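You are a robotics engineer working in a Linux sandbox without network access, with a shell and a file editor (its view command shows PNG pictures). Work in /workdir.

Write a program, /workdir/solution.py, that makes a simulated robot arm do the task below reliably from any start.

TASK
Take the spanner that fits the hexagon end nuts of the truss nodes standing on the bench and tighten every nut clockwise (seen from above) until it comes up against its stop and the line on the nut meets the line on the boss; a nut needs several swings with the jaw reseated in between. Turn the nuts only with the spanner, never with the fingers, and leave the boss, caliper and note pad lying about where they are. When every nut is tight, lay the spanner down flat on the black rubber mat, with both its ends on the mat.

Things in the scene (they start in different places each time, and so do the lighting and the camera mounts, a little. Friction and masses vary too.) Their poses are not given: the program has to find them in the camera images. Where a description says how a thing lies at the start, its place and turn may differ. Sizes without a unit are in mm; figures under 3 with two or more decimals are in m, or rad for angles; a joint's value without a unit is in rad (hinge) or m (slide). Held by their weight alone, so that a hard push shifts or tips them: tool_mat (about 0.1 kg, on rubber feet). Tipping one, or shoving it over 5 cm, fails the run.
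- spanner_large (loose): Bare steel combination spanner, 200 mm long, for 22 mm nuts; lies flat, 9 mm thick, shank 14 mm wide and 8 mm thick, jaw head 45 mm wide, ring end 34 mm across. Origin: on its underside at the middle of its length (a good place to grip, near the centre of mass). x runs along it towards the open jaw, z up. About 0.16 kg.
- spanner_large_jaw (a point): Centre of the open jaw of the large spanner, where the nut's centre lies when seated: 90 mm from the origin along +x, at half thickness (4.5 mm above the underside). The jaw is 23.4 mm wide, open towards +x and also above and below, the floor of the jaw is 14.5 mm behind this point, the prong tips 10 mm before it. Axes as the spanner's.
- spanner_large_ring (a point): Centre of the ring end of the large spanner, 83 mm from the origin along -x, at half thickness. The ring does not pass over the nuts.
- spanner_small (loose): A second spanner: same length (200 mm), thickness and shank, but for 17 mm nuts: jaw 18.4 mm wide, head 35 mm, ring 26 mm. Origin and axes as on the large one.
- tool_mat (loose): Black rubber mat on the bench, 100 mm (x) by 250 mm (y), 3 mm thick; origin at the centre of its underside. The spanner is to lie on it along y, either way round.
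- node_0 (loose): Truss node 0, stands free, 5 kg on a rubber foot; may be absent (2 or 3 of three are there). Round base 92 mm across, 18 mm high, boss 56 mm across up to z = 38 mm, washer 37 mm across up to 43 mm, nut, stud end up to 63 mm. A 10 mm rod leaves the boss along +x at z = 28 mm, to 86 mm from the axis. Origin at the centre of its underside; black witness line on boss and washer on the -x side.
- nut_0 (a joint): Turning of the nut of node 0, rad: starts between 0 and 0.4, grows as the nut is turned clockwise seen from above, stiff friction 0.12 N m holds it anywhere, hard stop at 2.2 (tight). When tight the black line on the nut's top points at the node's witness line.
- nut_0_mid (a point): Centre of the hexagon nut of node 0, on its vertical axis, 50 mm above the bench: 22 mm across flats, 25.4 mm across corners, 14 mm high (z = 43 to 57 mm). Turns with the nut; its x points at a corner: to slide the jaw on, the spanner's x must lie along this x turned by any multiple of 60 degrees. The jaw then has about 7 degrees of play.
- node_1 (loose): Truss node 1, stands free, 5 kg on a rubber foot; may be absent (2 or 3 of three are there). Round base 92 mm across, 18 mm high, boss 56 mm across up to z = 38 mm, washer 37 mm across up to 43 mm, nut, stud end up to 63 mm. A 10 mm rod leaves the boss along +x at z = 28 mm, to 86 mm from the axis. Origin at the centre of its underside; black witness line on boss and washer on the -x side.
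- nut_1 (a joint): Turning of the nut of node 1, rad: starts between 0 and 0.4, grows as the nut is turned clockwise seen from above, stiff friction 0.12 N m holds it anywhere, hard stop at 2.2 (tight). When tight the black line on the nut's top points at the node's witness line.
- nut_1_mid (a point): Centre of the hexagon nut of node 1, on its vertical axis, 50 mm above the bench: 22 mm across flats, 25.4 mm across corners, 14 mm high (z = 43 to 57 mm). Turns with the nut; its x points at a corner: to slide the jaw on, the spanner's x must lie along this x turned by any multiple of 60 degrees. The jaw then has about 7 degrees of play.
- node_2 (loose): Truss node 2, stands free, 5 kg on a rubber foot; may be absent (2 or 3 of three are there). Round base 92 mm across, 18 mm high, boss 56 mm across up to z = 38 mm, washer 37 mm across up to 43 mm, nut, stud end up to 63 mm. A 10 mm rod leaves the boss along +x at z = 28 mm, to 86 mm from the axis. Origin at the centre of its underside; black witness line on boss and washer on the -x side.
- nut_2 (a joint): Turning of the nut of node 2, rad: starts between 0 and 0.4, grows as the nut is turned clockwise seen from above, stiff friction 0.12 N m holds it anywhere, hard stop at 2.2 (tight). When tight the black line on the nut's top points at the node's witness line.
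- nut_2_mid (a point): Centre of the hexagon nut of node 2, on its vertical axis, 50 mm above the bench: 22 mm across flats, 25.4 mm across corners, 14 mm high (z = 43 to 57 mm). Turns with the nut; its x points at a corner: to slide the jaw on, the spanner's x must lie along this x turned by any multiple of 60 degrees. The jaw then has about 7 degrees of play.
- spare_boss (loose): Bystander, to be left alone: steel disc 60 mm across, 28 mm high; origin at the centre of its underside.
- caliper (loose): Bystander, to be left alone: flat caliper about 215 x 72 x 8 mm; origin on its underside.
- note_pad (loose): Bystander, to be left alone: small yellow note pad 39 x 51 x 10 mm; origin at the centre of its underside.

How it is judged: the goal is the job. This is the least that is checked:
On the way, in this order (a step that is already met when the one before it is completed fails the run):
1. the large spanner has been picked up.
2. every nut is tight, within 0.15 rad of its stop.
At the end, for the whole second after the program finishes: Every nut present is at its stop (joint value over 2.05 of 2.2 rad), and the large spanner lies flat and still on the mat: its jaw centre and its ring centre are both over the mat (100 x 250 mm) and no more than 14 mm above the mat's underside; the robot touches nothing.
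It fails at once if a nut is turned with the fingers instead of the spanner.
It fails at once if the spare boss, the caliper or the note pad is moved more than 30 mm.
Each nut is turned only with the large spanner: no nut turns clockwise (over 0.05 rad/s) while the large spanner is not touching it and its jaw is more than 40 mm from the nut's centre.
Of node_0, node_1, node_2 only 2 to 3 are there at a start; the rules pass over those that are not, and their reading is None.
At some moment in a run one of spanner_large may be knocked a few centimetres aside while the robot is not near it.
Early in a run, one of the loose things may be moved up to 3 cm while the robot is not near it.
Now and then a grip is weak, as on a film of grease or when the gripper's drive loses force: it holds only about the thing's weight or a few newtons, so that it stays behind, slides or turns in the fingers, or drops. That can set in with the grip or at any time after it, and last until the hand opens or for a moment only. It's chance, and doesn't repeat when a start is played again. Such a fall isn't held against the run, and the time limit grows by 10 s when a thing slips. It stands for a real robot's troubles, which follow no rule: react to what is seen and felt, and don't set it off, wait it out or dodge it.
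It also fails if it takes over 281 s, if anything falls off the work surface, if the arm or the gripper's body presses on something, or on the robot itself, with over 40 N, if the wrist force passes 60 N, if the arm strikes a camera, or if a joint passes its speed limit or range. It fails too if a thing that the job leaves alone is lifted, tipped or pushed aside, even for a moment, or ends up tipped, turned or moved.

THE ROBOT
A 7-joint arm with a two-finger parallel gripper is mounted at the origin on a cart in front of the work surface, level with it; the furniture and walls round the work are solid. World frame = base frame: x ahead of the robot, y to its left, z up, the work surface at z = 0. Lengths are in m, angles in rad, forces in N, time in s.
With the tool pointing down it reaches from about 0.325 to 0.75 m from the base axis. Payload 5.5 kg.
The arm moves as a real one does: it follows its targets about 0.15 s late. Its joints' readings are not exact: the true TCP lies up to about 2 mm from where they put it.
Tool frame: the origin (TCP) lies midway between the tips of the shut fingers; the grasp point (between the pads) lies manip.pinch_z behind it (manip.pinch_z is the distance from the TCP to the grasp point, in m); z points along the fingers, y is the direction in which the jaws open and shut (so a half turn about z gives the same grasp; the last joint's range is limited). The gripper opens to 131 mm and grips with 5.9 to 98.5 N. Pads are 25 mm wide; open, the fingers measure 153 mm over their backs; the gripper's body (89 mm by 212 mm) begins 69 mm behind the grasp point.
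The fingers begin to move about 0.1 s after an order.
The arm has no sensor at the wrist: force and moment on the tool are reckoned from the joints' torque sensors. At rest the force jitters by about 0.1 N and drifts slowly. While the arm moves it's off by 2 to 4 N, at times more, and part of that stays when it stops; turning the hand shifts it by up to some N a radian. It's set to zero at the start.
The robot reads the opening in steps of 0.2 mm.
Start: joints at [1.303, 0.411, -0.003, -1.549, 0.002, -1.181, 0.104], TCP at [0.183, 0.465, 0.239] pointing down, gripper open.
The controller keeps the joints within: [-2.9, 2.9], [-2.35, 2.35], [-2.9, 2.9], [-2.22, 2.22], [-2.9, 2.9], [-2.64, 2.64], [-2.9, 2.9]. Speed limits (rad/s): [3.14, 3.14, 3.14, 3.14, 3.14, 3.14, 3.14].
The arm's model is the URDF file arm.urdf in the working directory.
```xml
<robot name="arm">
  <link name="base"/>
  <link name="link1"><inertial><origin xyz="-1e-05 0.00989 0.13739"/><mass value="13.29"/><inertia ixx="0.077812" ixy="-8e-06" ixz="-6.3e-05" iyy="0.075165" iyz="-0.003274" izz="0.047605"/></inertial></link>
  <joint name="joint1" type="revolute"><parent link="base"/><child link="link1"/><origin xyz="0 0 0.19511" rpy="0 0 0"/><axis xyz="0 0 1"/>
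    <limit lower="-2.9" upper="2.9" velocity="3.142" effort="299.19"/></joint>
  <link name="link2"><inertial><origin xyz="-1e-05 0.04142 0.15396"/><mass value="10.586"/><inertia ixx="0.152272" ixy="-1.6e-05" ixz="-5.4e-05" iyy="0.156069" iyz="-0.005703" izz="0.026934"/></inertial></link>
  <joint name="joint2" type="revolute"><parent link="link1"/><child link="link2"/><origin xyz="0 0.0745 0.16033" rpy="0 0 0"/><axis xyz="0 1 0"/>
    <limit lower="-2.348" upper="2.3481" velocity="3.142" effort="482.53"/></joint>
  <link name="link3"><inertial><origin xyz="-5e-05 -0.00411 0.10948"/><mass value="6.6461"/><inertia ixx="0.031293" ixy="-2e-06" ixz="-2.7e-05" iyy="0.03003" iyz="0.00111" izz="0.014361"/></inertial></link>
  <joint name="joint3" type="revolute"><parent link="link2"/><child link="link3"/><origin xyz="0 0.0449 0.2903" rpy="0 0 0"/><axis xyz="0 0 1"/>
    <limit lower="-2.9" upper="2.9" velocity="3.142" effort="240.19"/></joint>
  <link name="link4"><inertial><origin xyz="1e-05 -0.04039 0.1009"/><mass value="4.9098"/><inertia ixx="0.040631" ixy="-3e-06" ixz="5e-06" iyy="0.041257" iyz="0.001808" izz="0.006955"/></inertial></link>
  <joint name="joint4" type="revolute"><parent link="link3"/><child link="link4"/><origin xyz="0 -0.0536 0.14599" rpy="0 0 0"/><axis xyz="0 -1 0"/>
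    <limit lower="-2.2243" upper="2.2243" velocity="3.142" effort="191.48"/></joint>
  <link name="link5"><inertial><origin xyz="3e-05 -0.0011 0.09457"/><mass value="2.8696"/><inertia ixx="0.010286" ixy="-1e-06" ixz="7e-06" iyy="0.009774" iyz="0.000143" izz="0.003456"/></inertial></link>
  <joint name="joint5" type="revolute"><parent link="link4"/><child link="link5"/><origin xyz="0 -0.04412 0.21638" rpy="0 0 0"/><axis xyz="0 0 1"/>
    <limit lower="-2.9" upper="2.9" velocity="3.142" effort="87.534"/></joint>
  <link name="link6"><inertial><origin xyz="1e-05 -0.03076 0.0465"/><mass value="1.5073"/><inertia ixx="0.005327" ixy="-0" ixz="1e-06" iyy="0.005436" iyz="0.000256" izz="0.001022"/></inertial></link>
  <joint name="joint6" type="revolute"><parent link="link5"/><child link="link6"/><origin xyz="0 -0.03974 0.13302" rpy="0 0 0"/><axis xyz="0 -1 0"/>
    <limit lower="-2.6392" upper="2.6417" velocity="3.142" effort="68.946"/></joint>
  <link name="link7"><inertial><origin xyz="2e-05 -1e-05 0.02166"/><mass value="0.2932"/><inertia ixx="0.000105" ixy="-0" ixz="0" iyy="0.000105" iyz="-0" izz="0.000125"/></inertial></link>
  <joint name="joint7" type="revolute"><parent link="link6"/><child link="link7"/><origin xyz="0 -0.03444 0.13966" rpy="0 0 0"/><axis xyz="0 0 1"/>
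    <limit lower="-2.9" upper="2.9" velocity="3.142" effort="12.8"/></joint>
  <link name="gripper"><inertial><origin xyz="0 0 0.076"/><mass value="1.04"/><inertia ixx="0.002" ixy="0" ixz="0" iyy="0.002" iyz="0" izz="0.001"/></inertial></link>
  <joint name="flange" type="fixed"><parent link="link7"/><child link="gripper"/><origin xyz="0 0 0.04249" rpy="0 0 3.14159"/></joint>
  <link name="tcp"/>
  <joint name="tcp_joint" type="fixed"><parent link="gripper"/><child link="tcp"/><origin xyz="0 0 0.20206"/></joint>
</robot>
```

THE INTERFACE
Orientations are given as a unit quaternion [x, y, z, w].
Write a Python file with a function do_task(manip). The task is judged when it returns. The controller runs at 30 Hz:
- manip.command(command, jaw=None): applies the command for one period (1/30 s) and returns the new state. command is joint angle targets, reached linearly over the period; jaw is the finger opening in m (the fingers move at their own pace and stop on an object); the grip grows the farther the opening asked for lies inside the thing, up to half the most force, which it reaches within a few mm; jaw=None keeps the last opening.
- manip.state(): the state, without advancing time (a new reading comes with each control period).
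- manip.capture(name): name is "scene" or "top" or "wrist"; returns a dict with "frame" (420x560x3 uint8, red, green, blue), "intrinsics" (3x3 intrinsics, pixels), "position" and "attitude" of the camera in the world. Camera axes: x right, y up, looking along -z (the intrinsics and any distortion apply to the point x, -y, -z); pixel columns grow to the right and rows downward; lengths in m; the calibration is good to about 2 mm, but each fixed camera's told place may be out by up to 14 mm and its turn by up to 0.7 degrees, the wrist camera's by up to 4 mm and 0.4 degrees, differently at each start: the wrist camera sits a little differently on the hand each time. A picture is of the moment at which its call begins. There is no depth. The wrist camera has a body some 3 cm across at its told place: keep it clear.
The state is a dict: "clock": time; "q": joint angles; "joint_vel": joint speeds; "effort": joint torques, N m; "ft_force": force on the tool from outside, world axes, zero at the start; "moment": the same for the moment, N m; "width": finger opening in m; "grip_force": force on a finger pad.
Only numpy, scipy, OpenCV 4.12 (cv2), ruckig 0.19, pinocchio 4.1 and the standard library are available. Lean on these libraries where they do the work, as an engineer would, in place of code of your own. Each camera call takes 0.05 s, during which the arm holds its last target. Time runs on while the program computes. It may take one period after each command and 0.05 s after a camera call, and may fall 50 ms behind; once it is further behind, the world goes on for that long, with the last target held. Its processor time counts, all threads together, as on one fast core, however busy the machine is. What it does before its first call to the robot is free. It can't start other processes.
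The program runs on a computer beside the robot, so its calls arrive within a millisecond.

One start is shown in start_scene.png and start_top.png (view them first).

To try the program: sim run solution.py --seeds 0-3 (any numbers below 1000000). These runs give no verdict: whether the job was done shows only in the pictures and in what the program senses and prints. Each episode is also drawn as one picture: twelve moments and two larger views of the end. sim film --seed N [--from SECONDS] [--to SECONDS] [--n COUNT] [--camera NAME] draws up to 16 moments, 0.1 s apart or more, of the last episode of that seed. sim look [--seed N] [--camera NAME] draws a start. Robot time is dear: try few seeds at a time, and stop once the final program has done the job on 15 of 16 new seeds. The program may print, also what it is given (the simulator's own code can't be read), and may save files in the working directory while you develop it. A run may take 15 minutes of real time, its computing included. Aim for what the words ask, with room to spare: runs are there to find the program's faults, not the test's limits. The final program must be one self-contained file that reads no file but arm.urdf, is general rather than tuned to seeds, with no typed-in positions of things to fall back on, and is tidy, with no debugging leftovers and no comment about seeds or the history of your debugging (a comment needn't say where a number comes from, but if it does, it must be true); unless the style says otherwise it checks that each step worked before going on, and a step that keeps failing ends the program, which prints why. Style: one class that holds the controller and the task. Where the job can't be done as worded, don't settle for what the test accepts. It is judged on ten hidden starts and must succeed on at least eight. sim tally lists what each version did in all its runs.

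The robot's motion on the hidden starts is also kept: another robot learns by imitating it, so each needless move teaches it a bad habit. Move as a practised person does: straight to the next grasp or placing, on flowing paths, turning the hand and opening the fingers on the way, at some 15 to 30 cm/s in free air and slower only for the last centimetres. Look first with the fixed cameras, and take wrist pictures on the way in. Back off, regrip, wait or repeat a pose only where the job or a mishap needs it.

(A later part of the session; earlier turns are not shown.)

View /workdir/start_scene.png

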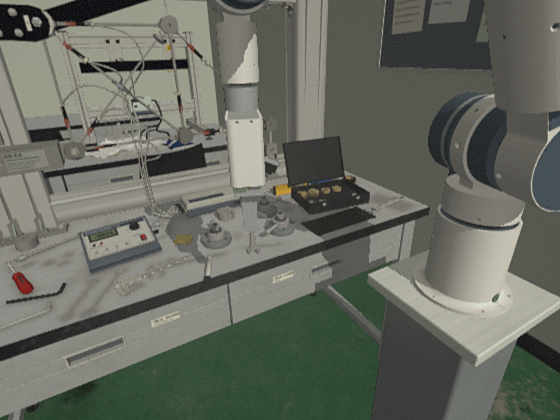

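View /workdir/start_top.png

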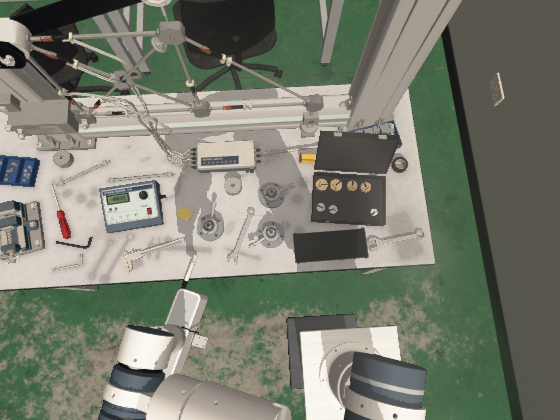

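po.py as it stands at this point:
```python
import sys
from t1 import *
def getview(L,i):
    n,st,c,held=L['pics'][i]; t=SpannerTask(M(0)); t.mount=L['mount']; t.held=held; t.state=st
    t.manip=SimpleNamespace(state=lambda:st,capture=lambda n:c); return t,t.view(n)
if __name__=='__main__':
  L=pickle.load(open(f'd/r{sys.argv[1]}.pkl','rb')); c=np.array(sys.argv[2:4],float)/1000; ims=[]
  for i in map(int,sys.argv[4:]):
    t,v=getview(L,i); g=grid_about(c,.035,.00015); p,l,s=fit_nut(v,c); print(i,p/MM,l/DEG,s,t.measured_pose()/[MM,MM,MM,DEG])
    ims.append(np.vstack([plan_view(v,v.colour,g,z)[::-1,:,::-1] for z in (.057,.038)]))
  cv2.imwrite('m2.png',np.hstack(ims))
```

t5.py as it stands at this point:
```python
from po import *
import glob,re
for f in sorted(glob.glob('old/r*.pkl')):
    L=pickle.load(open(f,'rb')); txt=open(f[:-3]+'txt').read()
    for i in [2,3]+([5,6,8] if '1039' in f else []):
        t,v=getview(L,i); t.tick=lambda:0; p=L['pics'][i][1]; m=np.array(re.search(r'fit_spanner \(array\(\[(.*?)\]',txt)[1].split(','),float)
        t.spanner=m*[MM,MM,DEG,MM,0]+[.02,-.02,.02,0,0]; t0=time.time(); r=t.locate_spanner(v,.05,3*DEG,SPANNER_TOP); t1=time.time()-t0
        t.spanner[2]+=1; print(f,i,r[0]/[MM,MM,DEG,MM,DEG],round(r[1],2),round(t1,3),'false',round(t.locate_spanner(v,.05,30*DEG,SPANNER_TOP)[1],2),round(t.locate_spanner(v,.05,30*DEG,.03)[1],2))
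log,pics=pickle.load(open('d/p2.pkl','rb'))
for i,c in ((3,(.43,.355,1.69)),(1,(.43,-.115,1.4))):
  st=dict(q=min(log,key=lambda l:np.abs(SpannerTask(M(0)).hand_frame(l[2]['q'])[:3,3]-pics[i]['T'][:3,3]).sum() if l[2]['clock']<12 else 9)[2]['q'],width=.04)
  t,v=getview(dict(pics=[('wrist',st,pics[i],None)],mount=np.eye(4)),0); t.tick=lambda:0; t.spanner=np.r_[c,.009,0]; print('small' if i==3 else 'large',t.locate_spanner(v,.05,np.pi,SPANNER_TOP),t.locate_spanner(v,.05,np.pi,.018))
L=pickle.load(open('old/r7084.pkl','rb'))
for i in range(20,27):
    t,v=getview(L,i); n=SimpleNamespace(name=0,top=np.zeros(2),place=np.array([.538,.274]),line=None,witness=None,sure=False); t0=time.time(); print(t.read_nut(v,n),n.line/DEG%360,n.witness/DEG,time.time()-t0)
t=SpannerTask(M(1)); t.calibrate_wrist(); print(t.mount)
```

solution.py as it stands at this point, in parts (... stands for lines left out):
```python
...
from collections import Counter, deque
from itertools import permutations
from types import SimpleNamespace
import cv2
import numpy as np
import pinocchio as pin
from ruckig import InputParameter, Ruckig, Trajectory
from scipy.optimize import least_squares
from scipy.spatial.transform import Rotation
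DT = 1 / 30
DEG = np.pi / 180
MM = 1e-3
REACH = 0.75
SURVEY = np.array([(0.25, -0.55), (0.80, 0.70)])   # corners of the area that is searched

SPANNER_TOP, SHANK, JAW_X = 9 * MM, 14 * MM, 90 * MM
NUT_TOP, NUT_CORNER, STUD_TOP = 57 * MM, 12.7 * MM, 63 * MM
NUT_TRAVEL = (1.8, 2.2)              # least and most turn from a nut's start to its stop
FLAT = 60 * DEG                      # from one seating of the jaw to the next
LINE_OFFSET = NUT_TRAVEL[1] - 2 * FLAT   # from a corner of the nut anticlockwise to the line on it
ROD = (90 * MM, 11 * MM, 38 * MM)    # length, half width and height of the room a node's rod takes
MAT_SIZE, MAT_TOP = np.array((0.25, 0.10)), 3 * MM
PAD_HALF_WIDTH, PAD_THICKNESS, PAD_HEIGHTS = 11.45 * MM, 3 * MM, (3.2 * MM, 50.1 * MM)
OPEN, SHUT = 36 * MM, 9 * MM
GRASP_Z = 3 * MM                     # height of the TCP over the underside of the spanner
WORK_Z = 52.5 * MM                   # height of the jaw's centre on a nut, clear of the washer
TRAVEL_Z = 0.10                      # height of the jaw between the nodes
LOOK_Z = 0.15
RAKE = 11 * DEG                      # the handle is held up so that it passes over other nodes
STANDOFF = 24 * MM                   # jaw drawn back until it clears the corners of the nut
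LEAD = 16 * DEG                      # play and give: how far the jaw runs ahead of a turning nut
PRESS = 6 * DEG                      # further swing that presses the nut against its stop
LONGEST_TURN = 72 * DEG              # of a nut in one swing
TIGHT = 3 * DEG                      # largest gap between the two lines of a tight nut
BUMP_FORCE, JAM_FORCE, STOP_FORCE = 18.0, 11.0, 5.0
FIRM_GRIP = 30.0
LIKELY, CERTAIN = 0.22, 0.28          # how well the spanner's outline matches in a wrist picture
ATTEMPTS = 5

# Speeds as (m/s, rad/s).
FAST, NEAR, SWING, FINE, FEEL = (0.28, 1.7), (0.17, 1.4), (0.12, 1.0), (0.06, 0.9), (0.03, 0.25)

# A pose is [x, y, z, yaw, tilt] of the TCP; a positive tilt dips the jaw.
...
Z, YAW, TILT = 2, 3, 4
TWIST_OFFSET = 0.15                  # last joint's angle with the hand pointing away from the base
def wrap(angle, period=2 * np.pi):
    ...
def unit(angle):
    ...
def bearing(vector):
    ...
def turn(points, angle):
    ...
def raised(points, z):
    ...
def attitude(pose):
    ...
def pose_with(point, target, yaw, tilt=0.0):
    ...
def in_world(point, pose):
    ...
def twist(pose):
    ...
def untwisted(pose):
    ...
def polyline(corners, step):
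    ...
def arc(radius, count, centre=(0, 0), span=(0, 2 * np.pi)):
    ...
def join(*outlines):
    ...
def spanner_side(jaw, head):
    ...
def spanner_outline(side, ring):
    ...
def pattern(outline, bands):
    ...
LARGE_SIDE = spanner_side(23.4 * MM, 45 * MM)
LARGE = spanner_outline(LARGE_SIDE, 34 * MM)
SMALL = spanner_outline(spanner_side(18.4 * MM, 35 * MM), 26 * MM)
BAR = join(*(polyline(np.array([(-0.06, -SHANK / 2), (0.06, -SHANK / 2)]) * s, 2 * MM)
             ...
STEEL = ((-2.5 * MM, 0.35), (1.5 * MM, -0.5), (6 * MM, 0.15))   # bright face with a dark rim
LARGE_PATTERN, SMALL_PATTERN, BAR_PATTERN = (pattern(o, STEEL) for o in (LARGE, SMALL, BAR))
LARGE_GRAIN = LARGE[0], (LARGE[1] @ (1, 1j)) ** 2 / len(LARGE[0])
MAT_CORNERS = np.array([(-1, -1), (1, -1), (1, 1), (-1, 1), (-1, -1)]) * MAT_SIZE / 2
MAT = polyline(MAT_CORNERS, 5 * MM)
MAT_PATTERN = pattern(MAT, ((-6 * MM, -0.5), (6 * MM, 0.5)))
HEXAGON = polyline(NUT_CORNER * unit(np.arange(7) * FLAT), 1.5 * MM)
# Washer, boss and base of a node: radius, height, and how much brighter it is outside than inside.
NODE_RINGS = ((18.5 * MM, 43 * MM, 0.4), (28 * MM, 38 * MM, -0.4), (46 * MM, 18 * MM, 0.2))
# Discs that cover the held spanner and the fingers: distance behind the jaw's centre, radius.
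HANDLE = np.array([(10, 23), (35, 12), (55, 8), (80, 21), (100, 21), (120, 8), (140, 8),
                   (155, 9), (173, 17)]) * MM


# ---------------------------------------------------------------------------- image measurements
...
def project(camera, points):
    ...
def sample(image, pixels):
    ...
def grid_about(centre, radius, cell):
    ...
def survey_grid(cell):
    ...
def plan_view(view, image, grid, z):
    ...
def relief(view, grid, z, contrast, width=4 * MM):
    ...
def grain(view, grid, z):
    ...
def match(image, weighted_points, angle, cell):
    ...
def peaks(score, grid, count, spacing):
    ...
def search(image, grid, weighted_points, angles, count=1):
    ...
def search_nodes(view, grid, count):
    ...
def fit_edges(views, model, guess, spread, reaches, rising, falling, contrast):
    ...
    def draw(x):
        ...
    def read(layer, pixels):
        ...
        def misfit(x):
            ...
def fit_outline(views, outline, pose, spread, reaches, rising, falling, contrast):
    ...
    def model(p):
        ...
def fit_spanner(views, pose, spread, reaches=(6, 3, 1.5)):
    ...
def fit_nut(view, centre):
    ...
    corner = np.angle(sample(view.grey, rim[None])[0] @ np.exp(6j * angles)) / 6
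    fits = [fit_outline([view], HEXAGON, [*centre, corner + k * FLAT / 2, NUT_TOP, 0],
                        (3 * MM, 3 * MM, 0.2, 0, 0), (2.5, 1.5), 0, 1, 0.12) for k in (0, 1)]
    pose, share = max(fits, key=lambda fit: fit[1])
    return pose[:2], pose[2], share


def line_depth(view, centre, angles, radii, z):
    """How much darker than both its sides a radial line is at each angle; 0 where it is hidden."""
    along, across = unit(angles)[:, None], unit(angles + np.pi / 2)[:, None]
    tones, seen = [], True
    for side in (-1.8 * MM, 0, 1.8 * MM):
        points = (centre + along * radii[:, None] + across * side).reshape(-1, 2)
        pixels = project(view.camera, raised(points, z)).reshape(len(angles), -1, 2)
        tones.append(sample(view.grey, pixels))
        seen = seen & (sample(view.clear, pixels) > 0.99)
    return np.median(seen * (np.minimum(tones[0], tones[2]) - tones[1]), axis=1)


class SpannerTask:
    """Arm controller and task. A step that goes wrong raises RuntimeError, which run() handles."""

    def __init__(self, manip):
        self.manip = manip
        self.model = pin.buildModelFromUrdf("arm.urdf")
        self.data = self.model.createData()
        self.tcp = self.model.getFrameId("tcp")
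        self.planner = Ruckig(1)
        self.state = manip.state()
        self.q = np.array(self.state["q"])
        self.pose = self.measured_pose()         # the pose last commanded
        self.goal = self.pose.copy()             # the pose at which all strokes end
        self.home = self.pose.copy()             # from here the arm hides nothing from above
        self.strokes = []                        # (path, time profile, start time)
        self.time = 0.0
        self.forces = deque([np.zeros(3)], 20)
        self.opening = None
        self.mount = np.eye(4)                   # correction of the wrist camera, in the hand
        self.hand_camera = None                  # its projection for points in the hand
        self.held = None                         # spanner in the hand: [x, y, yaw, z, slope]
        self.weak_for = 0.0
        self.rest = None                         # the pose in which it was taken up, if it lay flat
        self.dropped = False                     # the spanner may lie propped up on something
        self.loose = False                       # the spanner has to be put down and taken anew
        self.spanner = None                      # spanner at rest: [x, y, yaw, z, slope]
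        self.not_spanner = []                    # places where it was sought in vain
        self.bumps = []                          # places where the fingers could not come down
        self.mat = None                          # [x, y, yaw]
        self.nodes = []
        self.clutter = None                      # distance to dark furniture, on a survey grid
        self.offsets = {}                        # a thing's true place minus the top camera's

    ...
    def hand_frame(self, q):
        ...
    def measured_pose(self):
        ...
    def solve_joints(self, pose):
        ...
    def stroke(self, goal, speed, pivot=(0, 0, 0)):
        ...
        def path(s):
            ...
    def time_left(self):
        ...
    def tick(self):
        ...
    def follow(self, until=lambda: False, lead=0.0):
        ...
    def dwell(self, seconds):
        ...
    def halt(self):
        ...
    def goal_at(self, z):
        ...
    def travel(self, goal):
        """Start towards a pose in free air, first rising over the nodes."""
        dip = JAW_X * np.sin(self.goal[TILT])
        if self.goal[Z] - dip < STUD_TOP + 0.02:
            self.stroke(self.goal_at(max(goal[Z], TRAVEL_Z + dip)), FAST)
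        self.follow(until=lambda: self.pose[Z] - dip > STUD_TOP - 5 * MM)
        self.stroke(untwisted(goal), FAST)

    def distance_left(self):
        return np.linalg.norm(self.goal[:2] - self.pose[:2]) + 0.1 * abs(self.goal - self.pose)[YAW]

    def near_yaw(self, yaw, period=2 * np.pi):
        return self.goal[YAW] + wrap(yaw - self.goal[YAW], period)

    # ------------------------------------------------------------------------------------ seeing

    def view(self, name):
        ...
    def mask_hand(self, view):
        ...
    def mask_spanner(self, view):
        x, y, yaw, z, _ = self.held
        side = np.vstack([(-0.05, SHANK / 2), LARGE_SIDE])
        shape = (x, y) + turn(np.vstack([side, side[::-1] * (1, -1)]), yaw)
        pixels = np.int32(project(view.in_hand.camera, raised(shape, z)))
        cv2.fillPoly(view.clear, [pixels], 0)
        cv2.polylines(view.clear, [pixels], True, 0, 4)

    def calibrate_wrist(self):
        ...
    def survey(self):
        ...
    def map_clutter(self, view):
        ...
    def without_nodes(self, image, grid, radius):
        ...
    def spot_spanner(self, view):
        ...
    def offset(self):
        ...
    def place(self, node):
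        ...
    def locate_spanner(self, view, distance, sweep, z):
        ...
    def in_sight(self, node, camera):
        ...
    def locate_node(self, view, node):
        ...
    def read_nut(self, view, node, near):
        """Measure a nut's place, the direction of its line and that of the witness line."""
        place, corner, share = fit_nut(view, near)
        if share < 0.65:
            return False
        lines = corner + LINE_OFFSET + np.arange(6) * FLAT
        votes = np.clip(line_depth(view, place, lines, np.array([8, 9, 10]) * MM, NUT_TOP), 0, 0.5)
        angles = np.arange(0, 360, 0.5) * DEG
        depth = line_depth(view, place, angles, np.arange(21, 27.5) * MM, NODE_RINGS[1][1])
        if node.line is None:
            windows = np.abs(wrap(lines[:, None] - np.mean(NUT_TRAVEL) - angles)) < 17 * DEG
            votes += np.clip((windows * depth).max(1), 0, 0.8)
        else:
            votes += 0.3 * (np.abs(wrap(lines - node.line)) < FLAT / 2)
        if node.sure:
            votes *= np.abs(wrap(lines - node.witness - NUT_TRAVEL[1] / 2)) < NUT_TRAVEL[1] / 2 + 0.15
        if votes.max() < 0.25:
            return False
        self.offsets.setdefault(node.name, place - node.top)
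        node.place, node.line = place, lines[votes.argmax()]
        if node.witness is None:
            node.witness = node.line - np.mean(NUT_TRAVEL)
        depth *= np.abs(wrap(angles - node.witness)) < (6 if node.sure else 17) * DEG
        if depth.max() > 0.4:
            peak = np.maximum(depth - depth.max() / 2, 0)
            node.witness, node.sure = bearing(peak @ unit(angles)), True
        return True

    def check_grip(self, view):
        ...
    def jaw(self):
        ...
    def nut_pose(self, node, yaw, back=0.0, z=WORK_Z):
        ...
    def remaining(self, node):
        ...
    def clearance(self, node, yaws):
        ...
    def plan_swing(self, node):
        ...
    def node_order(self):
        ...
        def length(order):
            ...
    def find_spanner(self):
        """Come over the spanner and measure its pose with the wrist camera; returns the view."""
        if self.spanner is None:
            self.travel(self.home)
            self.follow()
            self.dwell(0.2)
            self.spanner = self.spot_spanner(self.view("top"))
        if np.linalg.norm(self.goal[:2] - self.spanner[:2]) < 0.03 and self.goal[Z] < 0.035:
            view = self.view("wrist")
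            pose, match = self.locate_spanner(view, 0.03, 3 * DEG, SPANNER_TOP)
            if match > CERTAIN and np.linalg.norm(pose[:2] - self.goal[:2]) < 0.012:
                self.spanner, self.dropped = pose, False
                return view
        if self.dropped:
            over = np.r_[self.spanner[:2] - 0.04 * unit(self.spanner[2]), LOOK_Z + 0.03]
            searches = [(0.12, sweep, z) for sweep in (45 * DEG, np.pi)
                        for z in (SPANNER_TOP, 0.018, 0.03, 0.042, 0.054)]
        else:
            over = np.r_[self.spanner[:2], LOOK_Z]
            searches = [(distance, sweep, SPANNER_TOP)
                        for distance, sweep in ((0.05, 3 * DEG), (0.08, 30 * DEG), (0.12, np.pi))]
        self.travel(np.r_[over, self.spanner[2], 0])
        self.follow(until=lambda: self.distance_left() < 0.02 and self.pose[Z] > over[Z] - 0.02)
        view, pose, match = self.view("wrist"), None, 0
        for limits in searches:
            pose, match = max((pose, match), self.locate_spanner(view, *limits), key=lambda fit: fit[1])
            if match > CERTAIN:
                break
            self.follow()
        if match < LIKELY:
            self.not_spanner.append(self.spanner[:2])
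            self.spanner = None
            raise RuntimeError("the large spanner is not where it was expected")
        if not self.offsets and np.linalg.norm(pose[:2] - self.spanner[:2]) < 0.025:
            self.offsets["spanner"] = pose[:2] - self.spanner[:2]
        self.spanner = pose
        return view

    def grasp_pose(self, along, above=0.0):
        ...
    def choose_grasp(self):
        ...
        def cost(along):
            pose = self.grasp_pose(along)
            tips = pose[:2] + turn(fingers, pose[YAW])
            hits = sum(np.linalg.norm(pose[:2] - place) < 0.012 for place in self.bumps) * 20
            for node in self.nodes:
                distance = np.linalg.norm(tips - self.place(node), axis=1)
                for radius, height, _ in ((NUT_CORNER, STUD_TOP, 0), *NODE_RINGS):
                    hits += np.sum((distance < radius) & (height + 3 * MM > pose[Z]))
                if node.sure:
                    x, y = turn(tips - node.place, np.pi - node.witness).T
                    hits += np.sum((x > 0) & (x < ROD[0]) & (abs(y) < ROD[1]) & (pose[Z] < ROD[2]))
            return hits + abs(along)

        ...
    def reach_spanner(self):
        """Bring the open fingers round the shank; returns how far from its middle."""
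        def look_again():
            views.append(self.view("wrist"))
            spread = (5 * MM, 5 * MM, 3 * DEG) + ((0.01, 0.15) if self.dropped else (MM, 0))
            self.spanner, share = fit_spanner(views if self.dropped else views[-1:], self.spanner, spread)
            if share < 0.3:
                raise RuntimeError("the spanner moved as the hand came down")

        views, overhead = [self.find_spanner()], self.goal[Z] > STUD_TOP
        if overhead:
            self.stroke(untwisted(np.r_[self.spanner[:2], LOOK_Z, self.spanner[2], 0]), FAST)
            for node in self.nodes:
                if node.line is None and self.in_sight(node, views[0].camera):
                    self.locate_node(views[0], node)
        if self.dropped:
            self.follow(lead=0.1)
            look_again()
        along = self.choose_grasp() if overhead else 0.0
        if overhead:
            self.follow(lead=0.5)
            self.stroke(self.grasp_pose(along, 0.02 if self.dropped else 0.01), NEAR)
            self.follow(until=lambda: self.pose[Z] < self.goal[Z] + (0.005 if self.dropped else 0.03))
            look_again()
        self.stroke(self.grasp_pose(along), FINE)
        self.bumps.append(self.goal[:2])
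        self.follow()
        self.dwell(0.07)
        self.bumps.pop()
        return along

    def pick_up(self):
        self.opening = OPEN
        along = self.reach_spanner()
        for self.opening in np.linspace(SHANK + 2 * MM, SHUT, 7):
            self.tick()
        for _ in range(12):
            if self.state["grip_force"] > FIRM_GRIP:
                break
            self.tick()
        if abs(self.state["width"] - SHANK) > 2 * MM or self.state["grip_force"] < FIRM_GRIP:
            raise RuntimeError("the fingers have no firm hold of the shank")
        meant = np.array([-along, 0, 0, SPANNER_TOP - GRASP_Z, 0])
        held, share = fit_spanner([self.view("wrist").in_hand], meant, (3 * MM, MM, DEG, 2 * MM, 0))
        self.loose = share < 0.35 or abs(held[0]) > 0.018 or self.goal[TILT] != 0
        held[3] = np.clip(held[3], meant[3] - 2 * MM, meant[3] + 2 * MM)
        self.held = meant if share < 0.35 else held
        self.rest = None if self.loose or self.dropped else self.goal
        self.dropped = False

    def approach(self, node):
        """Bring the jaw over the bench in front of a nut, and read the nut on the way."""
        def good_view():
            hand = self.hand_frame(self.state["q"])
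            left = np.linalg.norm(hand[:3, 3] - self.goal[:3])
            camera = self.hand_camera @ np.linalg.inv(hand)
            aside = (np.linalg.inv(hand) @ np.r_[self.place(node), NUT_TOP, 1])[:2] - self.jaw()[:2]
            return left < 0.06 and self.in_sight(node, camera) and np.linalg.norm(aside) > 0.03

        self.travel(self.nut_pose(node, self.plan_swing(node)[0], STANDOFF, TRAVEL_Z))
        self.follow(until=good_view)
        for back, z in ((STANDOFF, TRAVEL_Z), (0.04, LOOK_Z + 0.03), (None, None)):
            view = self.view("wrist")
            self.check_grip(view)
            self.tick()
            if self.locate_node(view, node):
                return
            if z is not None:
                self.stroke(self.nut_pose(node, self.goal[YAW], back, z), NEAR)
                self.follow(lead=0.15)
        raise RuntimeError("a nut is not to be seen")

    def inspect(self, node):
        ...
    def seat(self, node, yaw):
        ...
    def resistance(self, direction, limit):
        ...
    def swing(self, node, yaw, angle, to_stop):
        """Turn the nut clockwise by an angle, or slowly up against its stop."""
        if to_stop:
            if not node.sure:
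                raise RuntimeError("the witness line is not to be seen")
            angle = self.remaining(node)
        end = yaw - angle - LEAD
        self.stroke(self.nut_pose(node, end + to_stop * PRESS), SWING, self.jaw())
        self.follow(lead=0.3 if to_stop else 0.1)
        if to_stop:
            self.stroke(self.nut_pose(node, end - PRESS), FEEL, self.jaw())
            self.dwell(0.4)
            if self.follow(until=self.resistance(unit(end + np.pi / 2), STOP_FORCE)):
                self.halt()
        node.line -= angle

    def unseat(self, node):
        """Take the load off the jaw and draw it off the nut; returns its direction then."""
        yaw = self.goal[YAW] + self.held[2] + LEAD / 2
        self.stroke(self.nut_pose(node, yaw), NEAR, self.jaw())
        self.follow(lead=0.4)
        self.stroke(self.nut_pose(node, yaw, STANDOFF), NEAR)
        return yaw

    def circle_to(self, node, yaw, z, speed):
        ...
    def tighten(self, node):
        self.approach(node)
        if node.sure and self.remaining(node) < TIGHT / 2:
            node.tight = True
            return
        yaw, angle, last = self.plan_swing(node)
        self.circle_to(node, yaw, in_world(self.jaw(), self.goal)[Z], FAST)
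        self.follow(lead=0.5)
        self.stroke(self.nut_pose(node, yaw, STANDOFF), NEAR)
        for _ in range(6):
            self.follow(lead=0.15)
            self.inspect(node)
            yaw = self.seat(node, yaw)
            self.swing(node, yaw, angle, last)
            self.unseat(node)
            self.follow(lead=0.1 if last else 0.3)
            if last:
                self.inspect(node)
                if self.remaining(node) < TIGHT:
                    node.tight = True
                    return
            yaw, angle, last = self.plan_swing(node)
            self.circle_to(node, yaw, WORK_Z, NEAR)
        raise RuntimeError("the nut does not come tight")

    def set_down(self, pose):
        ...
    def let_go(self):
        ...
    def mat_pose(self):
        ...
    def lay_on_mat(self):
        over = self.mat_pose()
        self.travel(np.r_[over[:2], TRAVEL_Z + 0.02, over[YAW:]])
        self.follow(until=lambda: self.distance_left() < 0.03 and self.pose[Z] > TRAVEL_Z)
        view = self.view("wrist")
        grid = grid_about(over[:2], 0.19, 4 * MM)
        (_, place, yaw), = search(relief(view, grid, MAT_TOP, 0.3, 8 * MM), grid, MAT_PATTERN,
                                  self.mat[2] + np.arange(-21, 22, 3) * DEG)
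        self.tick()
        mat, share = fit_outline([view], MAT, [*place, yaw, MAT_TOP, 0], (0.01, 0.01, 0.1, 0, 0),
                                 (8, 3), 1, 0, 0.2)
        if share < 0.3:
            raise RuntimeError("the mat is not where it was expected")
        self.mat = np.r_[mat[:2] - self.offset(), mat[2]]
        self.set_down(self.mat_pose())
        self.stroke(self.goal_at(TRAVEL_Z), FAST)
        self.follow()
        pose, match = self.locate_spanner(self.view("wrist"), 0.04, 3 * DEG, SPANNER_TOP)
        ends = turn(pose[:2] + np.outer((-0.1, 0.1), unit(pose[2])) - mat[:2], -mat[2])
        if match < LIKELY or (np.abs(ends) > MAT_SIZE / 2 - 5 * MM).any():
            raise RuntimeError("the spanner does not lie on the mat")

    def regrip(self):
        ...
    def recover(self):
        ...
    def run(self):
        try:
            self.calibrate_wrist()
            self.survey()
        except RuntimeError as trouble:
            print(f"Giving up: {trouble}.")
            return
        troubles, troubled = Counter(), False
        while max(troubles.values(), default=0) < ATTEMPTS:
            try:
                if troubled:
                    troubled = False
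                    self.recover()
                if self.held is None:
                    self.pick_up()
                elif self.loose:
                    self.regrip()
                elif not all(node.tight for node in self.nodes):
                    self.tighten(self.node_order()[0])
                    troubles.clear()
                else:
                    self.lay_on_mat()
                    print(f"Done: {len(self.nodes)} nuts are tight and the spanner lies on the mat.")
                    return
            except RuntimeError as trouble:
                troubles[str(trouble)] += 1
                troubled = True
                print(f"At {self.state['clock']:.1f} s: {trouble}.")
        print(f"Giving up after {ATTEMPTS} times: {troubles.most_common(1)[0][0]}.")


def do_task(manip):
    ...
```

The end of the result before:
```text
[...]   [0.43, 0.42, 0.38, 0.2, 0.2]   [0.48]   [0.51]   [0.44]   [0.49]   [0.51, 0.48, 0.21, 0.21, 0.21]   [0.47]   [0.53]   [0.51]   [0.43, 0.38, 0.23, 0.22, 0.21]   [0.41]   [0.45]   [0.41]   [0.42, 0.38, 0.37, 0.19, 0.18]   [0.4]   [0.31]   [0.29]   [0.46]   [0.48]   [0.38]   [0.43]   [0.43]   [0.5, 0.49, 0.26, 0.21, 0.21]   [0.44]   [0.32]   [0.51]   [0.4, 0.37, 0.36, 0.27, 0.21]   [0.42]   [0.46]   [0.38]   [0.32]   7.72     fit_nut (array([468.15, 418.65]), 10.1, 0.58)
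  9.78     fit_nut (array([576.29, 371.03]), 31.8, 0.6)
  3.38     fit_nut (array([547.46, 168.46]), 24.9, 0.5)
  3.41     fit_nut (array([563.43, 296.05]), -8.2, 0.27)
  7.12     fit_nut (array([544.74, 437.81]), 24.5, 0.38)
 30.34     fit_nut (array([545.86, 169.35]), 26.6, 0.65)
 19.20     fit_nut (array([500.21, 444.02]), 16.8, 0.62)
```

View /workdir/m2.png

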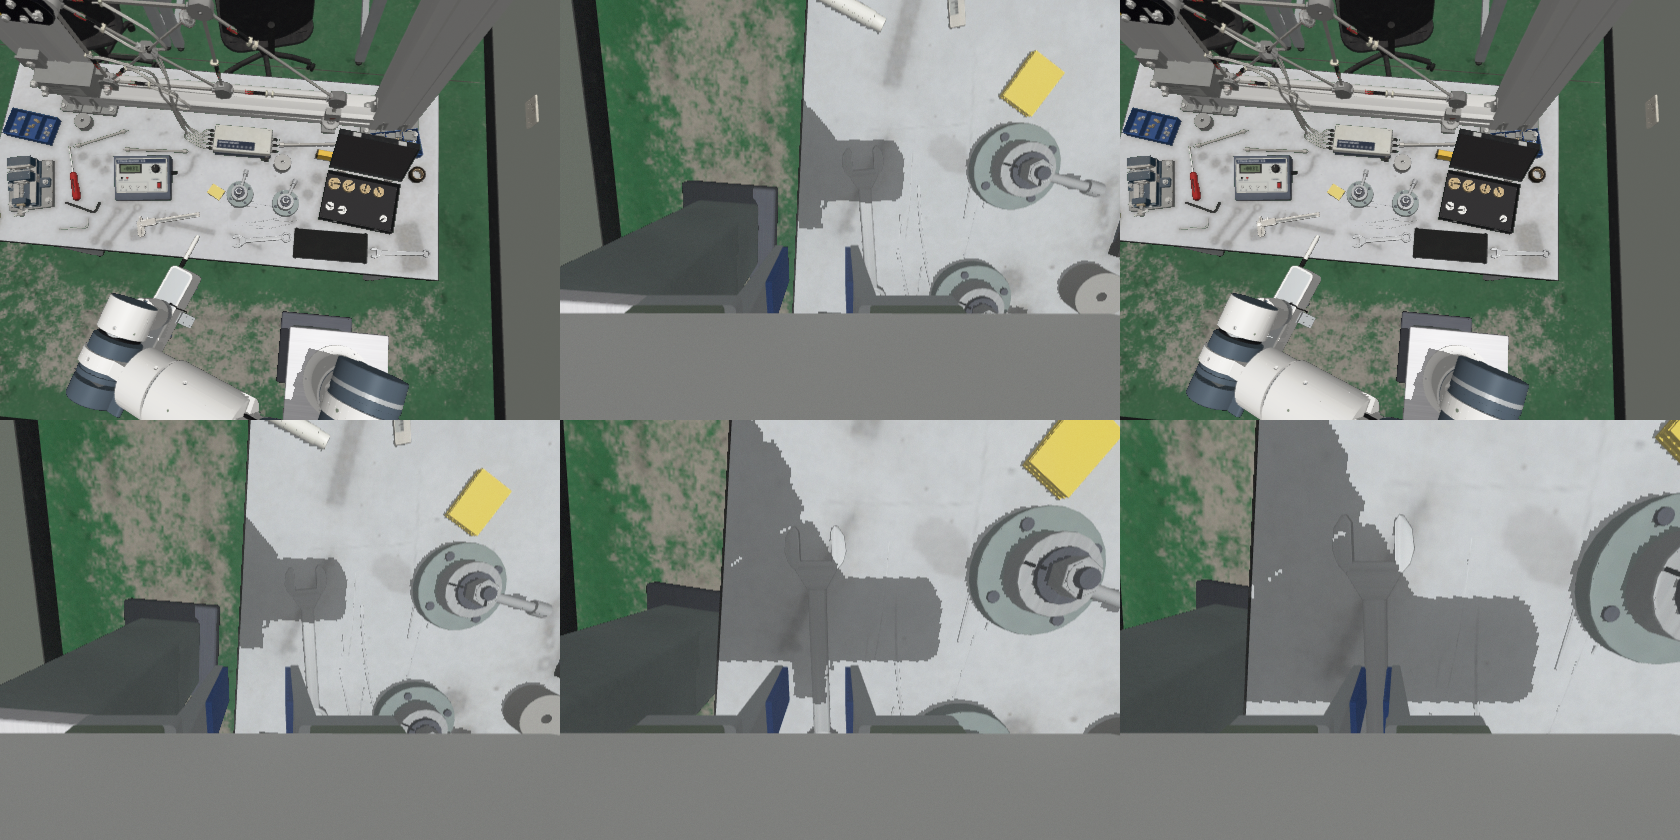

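```bash
cd /workdir; cp d/r*.pkl d/r*.txt old/; grep -B5 "read_nut False" d/r5715.txt d/r762.txt | grep pic; python - <<'E'
import pickle,cv2,numpy as np
ims=[]
for k,i in (('6425',15),('6425',16),('6425',17)):
    ims.append(cv2.resize(pickle.load(open(f'd/r{k}.pkl','rb'))['pics'][i][2]['frame'][:150,160:360,::-1],(560,420),interpolation=cv2.INTER_CUBIC))
for k,i in (('6425',14),('6425',5),('5715',5)):
    ims.append(pickle.load(open(f'd/r{k}.pkl','rb'))['pics'][i][2]['frame'][...,::-1])
cv2.imwrite('m2.png',np.vstack([np.hstack(ims[i:i+3]) for i in range(0,len(ims),3)]))
E
```

View /workdir/m2.png

```text
d/r5715.txt-  7.60 pic 5 wrist
d/r762.txt- 19.08 pic 9 wrist
```

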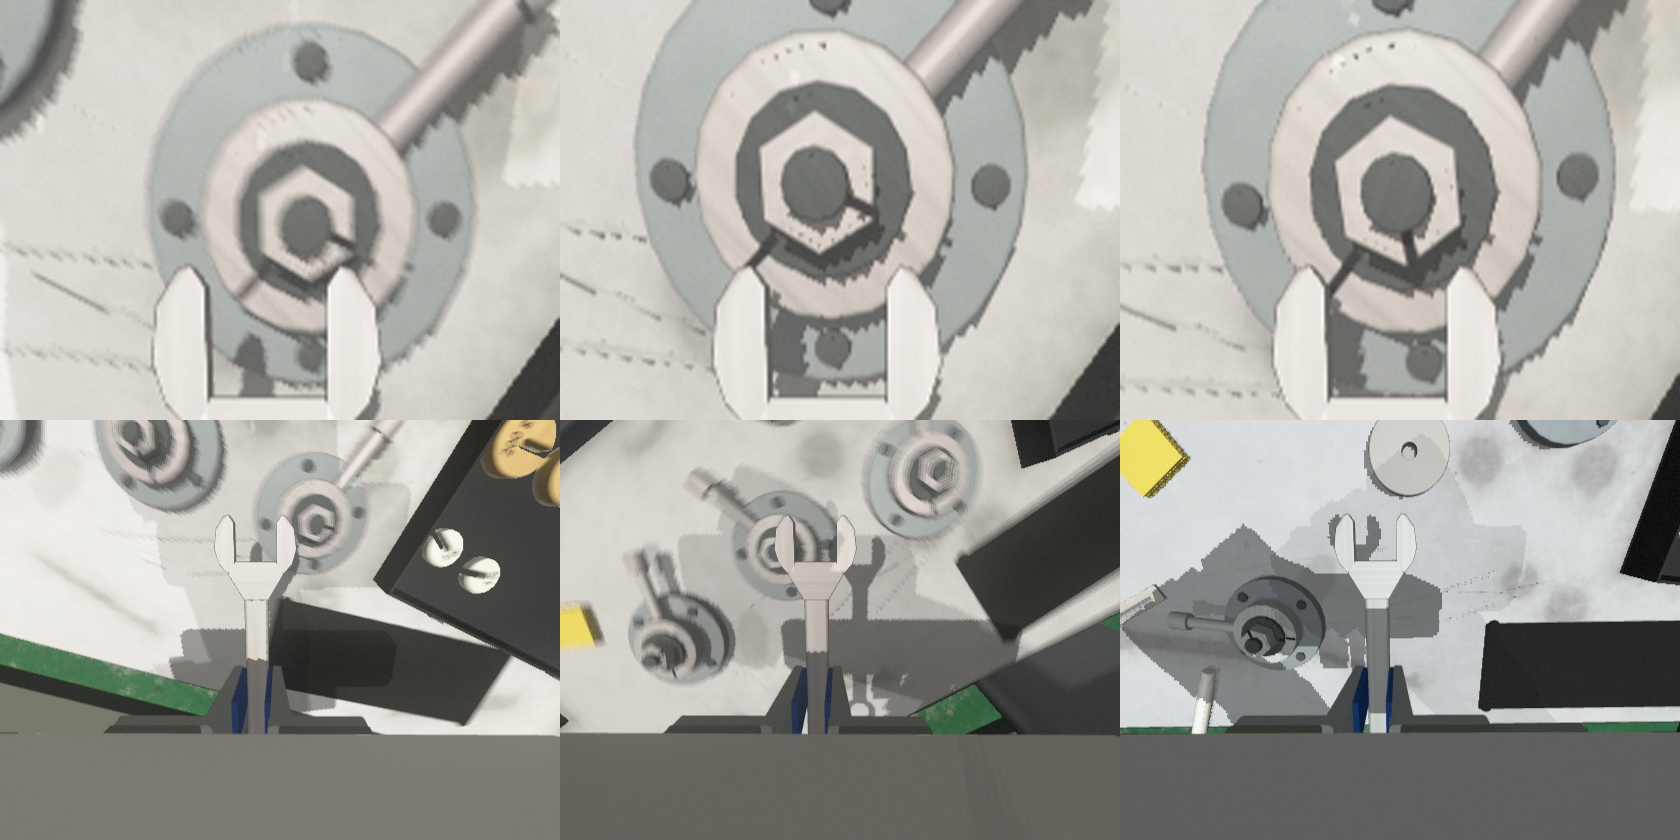

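```bash
cd /workdir; python - <<'E'
s=open('solution.py').read()
def between(a,b,new):
    global s
    i=s.index(a); j=s.index(b,i); s=s[:i]+new+s[j:]
def rep(a,b):
    global s
    assert a in s,a
    s=s.replace(a,b)
between("def line_depth","class SpannerTask",'''def line_depth(view, centre, angles, radii, z):
    """How much darker than both its sides a radial line is at each angle; 0 where it is hidden."""
    line = centre + unit(angles)[:, None] * np.array(radii)[:, None] * MM
    across = 1.8 * MM * unit(angles + np.pi / 2)[:, None]
    left, middle, right = (project(view.camera, raised(points.reshape(-1, 2), z)).reshape(line.shape)
                           for points in (line + across, line, line - across))
    depth = np.minimum(sample(view.grey, left), sample(view.grey, right)) - sample(view.grey, middle)
    return np.median(depth * (sample(view.clear, middle) > 0.99), axis=1)


''')
rep("np.array([8, 9, 10]) * MM, NUT_TOP","(8, 9, 10), NUT_TOP")
rep("        depth = line_depth(view, place, angles, np.arange(21, 27.5) * MM, NODE_RINGS[1][1])\n","        depth = line_depth(view, place, angles, range(21, 28), BOSS_TOP)\n        if depth.max() < 0.4 and not node.sure:      # a prong may hide its outer part\n            depth = line_depth(view, place, angles, (19.5, 20.5, 21.5), BOSS_TOP)\n")
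rep("NUT_TOP, NUT_CORNER, STUD_TOP = 57 * MM, 12.7 * MM, 63 * MM","BOSS_TOP, NUT_TOP, STUD_TOP, NUT_CORNER = 38 * MM, 57 * MM, 63 * MM, 12.7 * MM")
rep("(28 * MM, 38 * MM, -0.4)","(28 * MM, BOSS_TOP, -0.4)")
rep("[pixels], True, 0, 4)","[pixels], True, 0, 6)")
between("        self.follow(until=lambda: self.distance_left() < 0.02 and self.pose[Z] > over","        if match < LIKELY:",'''        self.follow(lead=0.25)
        pose, match = None, 0
        for limits in searches:
            view = self.view("wrist")
            pose, match = max((pose, match), self.locate_spanner(view, *limits), key=lambda fit: fit[1])
            as_expected = not self.dropped and match > LIKELY and np.all(
                np.abs(pose - self.spanner)[:3] < (0.03, 0.03, 4 * DEG))
            if match > CERTAIN or as_expected:
                break
            self.follow()
''')
rep("LIKELY, CERTAIN = 0.22, 0.28","LIKELY, CERTAIN = 0.18, 0.28")
between("    def approach","        for back, z in",'''    def approach(self, node):
        """Bring the jaw over the bench in front of a nut, reading it on the way; True if seen."""
        self.travel(self.nut_pose(node, self.plan_swing(node)[0], STANDOFF, TRAVEL_Z))
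        self.follow(lead=0.25)
        self.follow(until=lambda: self.in_sight(
            node, self.hand_camera @ np.linalg.inv(self.hand_frame(self.state["q"]))))
''')
rep('''            if self.locate_node(view, node):
                return
''','''            if self.locate_node(view, node):
                return True
''')
rep('''                self.follow(lead=0.15)
        raise RuntimeError("a nut is not to be seen")
''','''                self.follow()
        return False
''')
rep('''        self.approach(node)
''','''        if not self.approach(node):
            if node.place is not None or len(self.nodes) < 3:
                raise RuntimeError("a nut is not to be seen")
            print("What looked like a third node from above is none.")
            self.nodes = [other for other in self.nodes if other is not node]
            return
''')
rep('''            if not node.sure:
                raise RuntimeError("the witness line is not to be seen")
            angle =''','''            angle =''')
rep('''            yaw = self.seat(node, yaw)
''','''            if last and not node.sure:
                raise RuntimeError("the witness line is not to be seen")
            yaw = self.seat(node, yaw)
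''')
rep('''off the nut; returns its direction then."""''','''off the nut."""'''); rep("STANDOFF), NEAR)\n        return yaw\n","STANDOFF), NEAR)\n")
rep("        self.follow(until=lambda: self.distance_left() < 0.03 and self.pose[Z] > TRAVEL_Z)\n","        self.follow(lead=0.35)\n")
between("    def distance_left","    def near_yaw","")
rep("""        self.bumps.append(self.goal[:2])
        self.follow()
        self.dwell(0.07)
        self.bumps.pop()
""","""        self.follow()
        self.dwell(0.07)
        self.blocked.pop()
""")
rep("""        if overhead:
            self.follow(lead=0.5)
""","""        self.blocked.append(self.grasp_pose(along)[:2])     # until the fingers are down
        if overhead:
            self.follow(lead=0.5)
""")
rep("""            if share < 0.3:
                raise RuntimeError("the spanner moved""","""            if share < 0.3:
                self.blocked.clear()
                raise RuntimeError("the spanner moved""")
s=s.replace("self.bumps = []                          #","self.blocked = []                        #").replace("self.bumps","self.blocked")
rep("""        for self.opening in np.linspace(SHANK + 2 * MM, SHUT, 7):
            self.tick()""","""        for opening in np.linspace(SHANK + 2 * MM, SHUT, 7):
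            self.opening = opening
            self.tick()""")
rep("""                    self.regrip()
""","""                    troubles["the spanner sits badly in the fingers"] += 1
                    self.regrip()
""")
rep("""        self.follow()
        pose, match = self.locate_spanner(self.view("wrist"), 0.04""","""        self.follow()
        pose, match = self.locate_spanner(self.view("wrist"), 0.04""")
rep("self.weak_for = 0.0\n        self.rest","self.weak_for = 0.0                      # how long the grip has been weak\n        self.rest")
open('solution.py','w').write(s)
E
cat > t7.py <<'E'
from po import *
import glob
T=[M(i) for i in range(16)]
for f in glob.glob('old/r*.pkl'):
    m=M(0); L=pickle.load(open(f,'rb')); m.d=dict(top=L['pics'][1][2]); T.append(m)
for m in T:
    t=SpannerTask(m); v=t.view('top'); F=[(s,p) for s,p in search_nodes(v,survey_grid(.0025),6) if np.linalg.norm(p)<.78]
    g=survey_grid(.005); print([round(s/F[0][0],2) for s,p in F], F[min(3,len(F)-1)][1], [round(x[0],2) for x in search(relief(v,g,MAT_TOP,.3,.008),g,MAT_PATTERN,np.arange(0,180,4)*DEG,2)])
L=pickle.load(open('old/r6425.pkl','rb'))
for i in (15,16,17):
    t,v=getview(L,i); n=SimpleNamespace(name=0,top=np.zeros(2),place=np.array([.546,.169]),line=None if i<17 else 210*DEG,witness=None if i<17 else 157*DEG,sure=False); print(t.read_nut(v,n,n.place),n.line/DEG%360,n.witness/DEG,n.sure)
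E
python t7.py
```

```text
[1.0, 0.96, 0.51, 0.49, 0.48] [ 0.705 -0.233] [0.71, 0.43]
[1.0, 0.98, 0.91, 0.53] [ 0.613 -0.05 ] [0.76, 0.44]
[1.0, 0.97, 0.89, 0.59, 0.49] [ 0.627 -0.08 ] [0.74, 0.44]
[1.0, 0.91, 0.47, 0.44] [ 0.522 -0.123] [0.79, 0.45]
[1.0, 0.97, 0.55, 0.46, 0.43] [0.655 0.06 ] [0.7, 0.49]
[1.0, 0.96, 0.52, 0.5, 0.49] [ 0.682 -0.223] [0.8, 0.46]
[1.0, 0.96, 0.47, 0.4] [ 0.685 -0.223] [0.64, 0.4]
[1.0, 0.97, 0.44, 0.42] [0.753 0.075] [0.72, 0.43]
[1.0, 0.88, 0.47, 0.44] [0.672 0.065] [0.7, 0.43]
[1.0, 0.94, 0.94, 0.58, 0.53] [ 0.63  -0.068] [0.8, 0.45]
[1.0, 0.92, 0.91, 0.59, 0.53, 0.5] [ 0.62  -0.063] [0.7, 0.46]
[1.0, 0.97, 0.61, 0.48] [ 0.675 -0.208] [0.79, 0.43]
[1.0, 0.96, 0.45, 0.45, 0.44] [ 0.685 -0.228] [0.76, 0.46]
[1.0, 0.91, 0.45, 0.41, 0.39] [0.675 0.068] [0.66, 0.4]
[1.0, 0.94, 0.52, 0.48] [0.66  0.078] [0.74, 0.43]
[1.0, 0.91, 0.44, 0.4, 0.38, 0.37] [ 0.635 -0.148] [0.7, 0.4]
[1.0, 0.89, 0.53, 0.51] [0.723 0.27 ] [0.76, 0.46]
[1.0, 0.93, 0.4] [ 0.627 -0.07 ] [0.74, 0.43]
[1.0, 0.91, 0.47, 0.45] [ 0.522 -0.123] [0.79, 0.45]
[1.0, 0.98, 0.91, 0.53] [ 0.613 -0.05 ] [0.76, 0.44]
[1.0, 0.93, 0.91, 0.68] [ 0.635 -0.05 ] [0.75, 0.44]
[1.0, 0.96, 0.51, 0.49, 0.48] [ 0.705 -0.233] [0.71, 0.43]
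[1.0, 0.97, 0.87, 0.46, 0.43] [ 0.72  -0.223] [0.66, 0.4]
[1.0, 0.97, 0.9, 0.58, 0.49] [ 0.627 -0.08 ] [0.74, 0.44]
[1.0, 1.0, 0.52, 0.42] [0.66  0.085] [0.75, 0.51]
[1.0, 0.9, 0.9, 0.44, 0.43] [ 0.62  -0.088] [0.63, 0.37]
True 272.57971919245693 157.98816016629226 False
True 271.35069756187687 159.40940701144498 True
True 212.65074252033125 161.1203119019447 True
```

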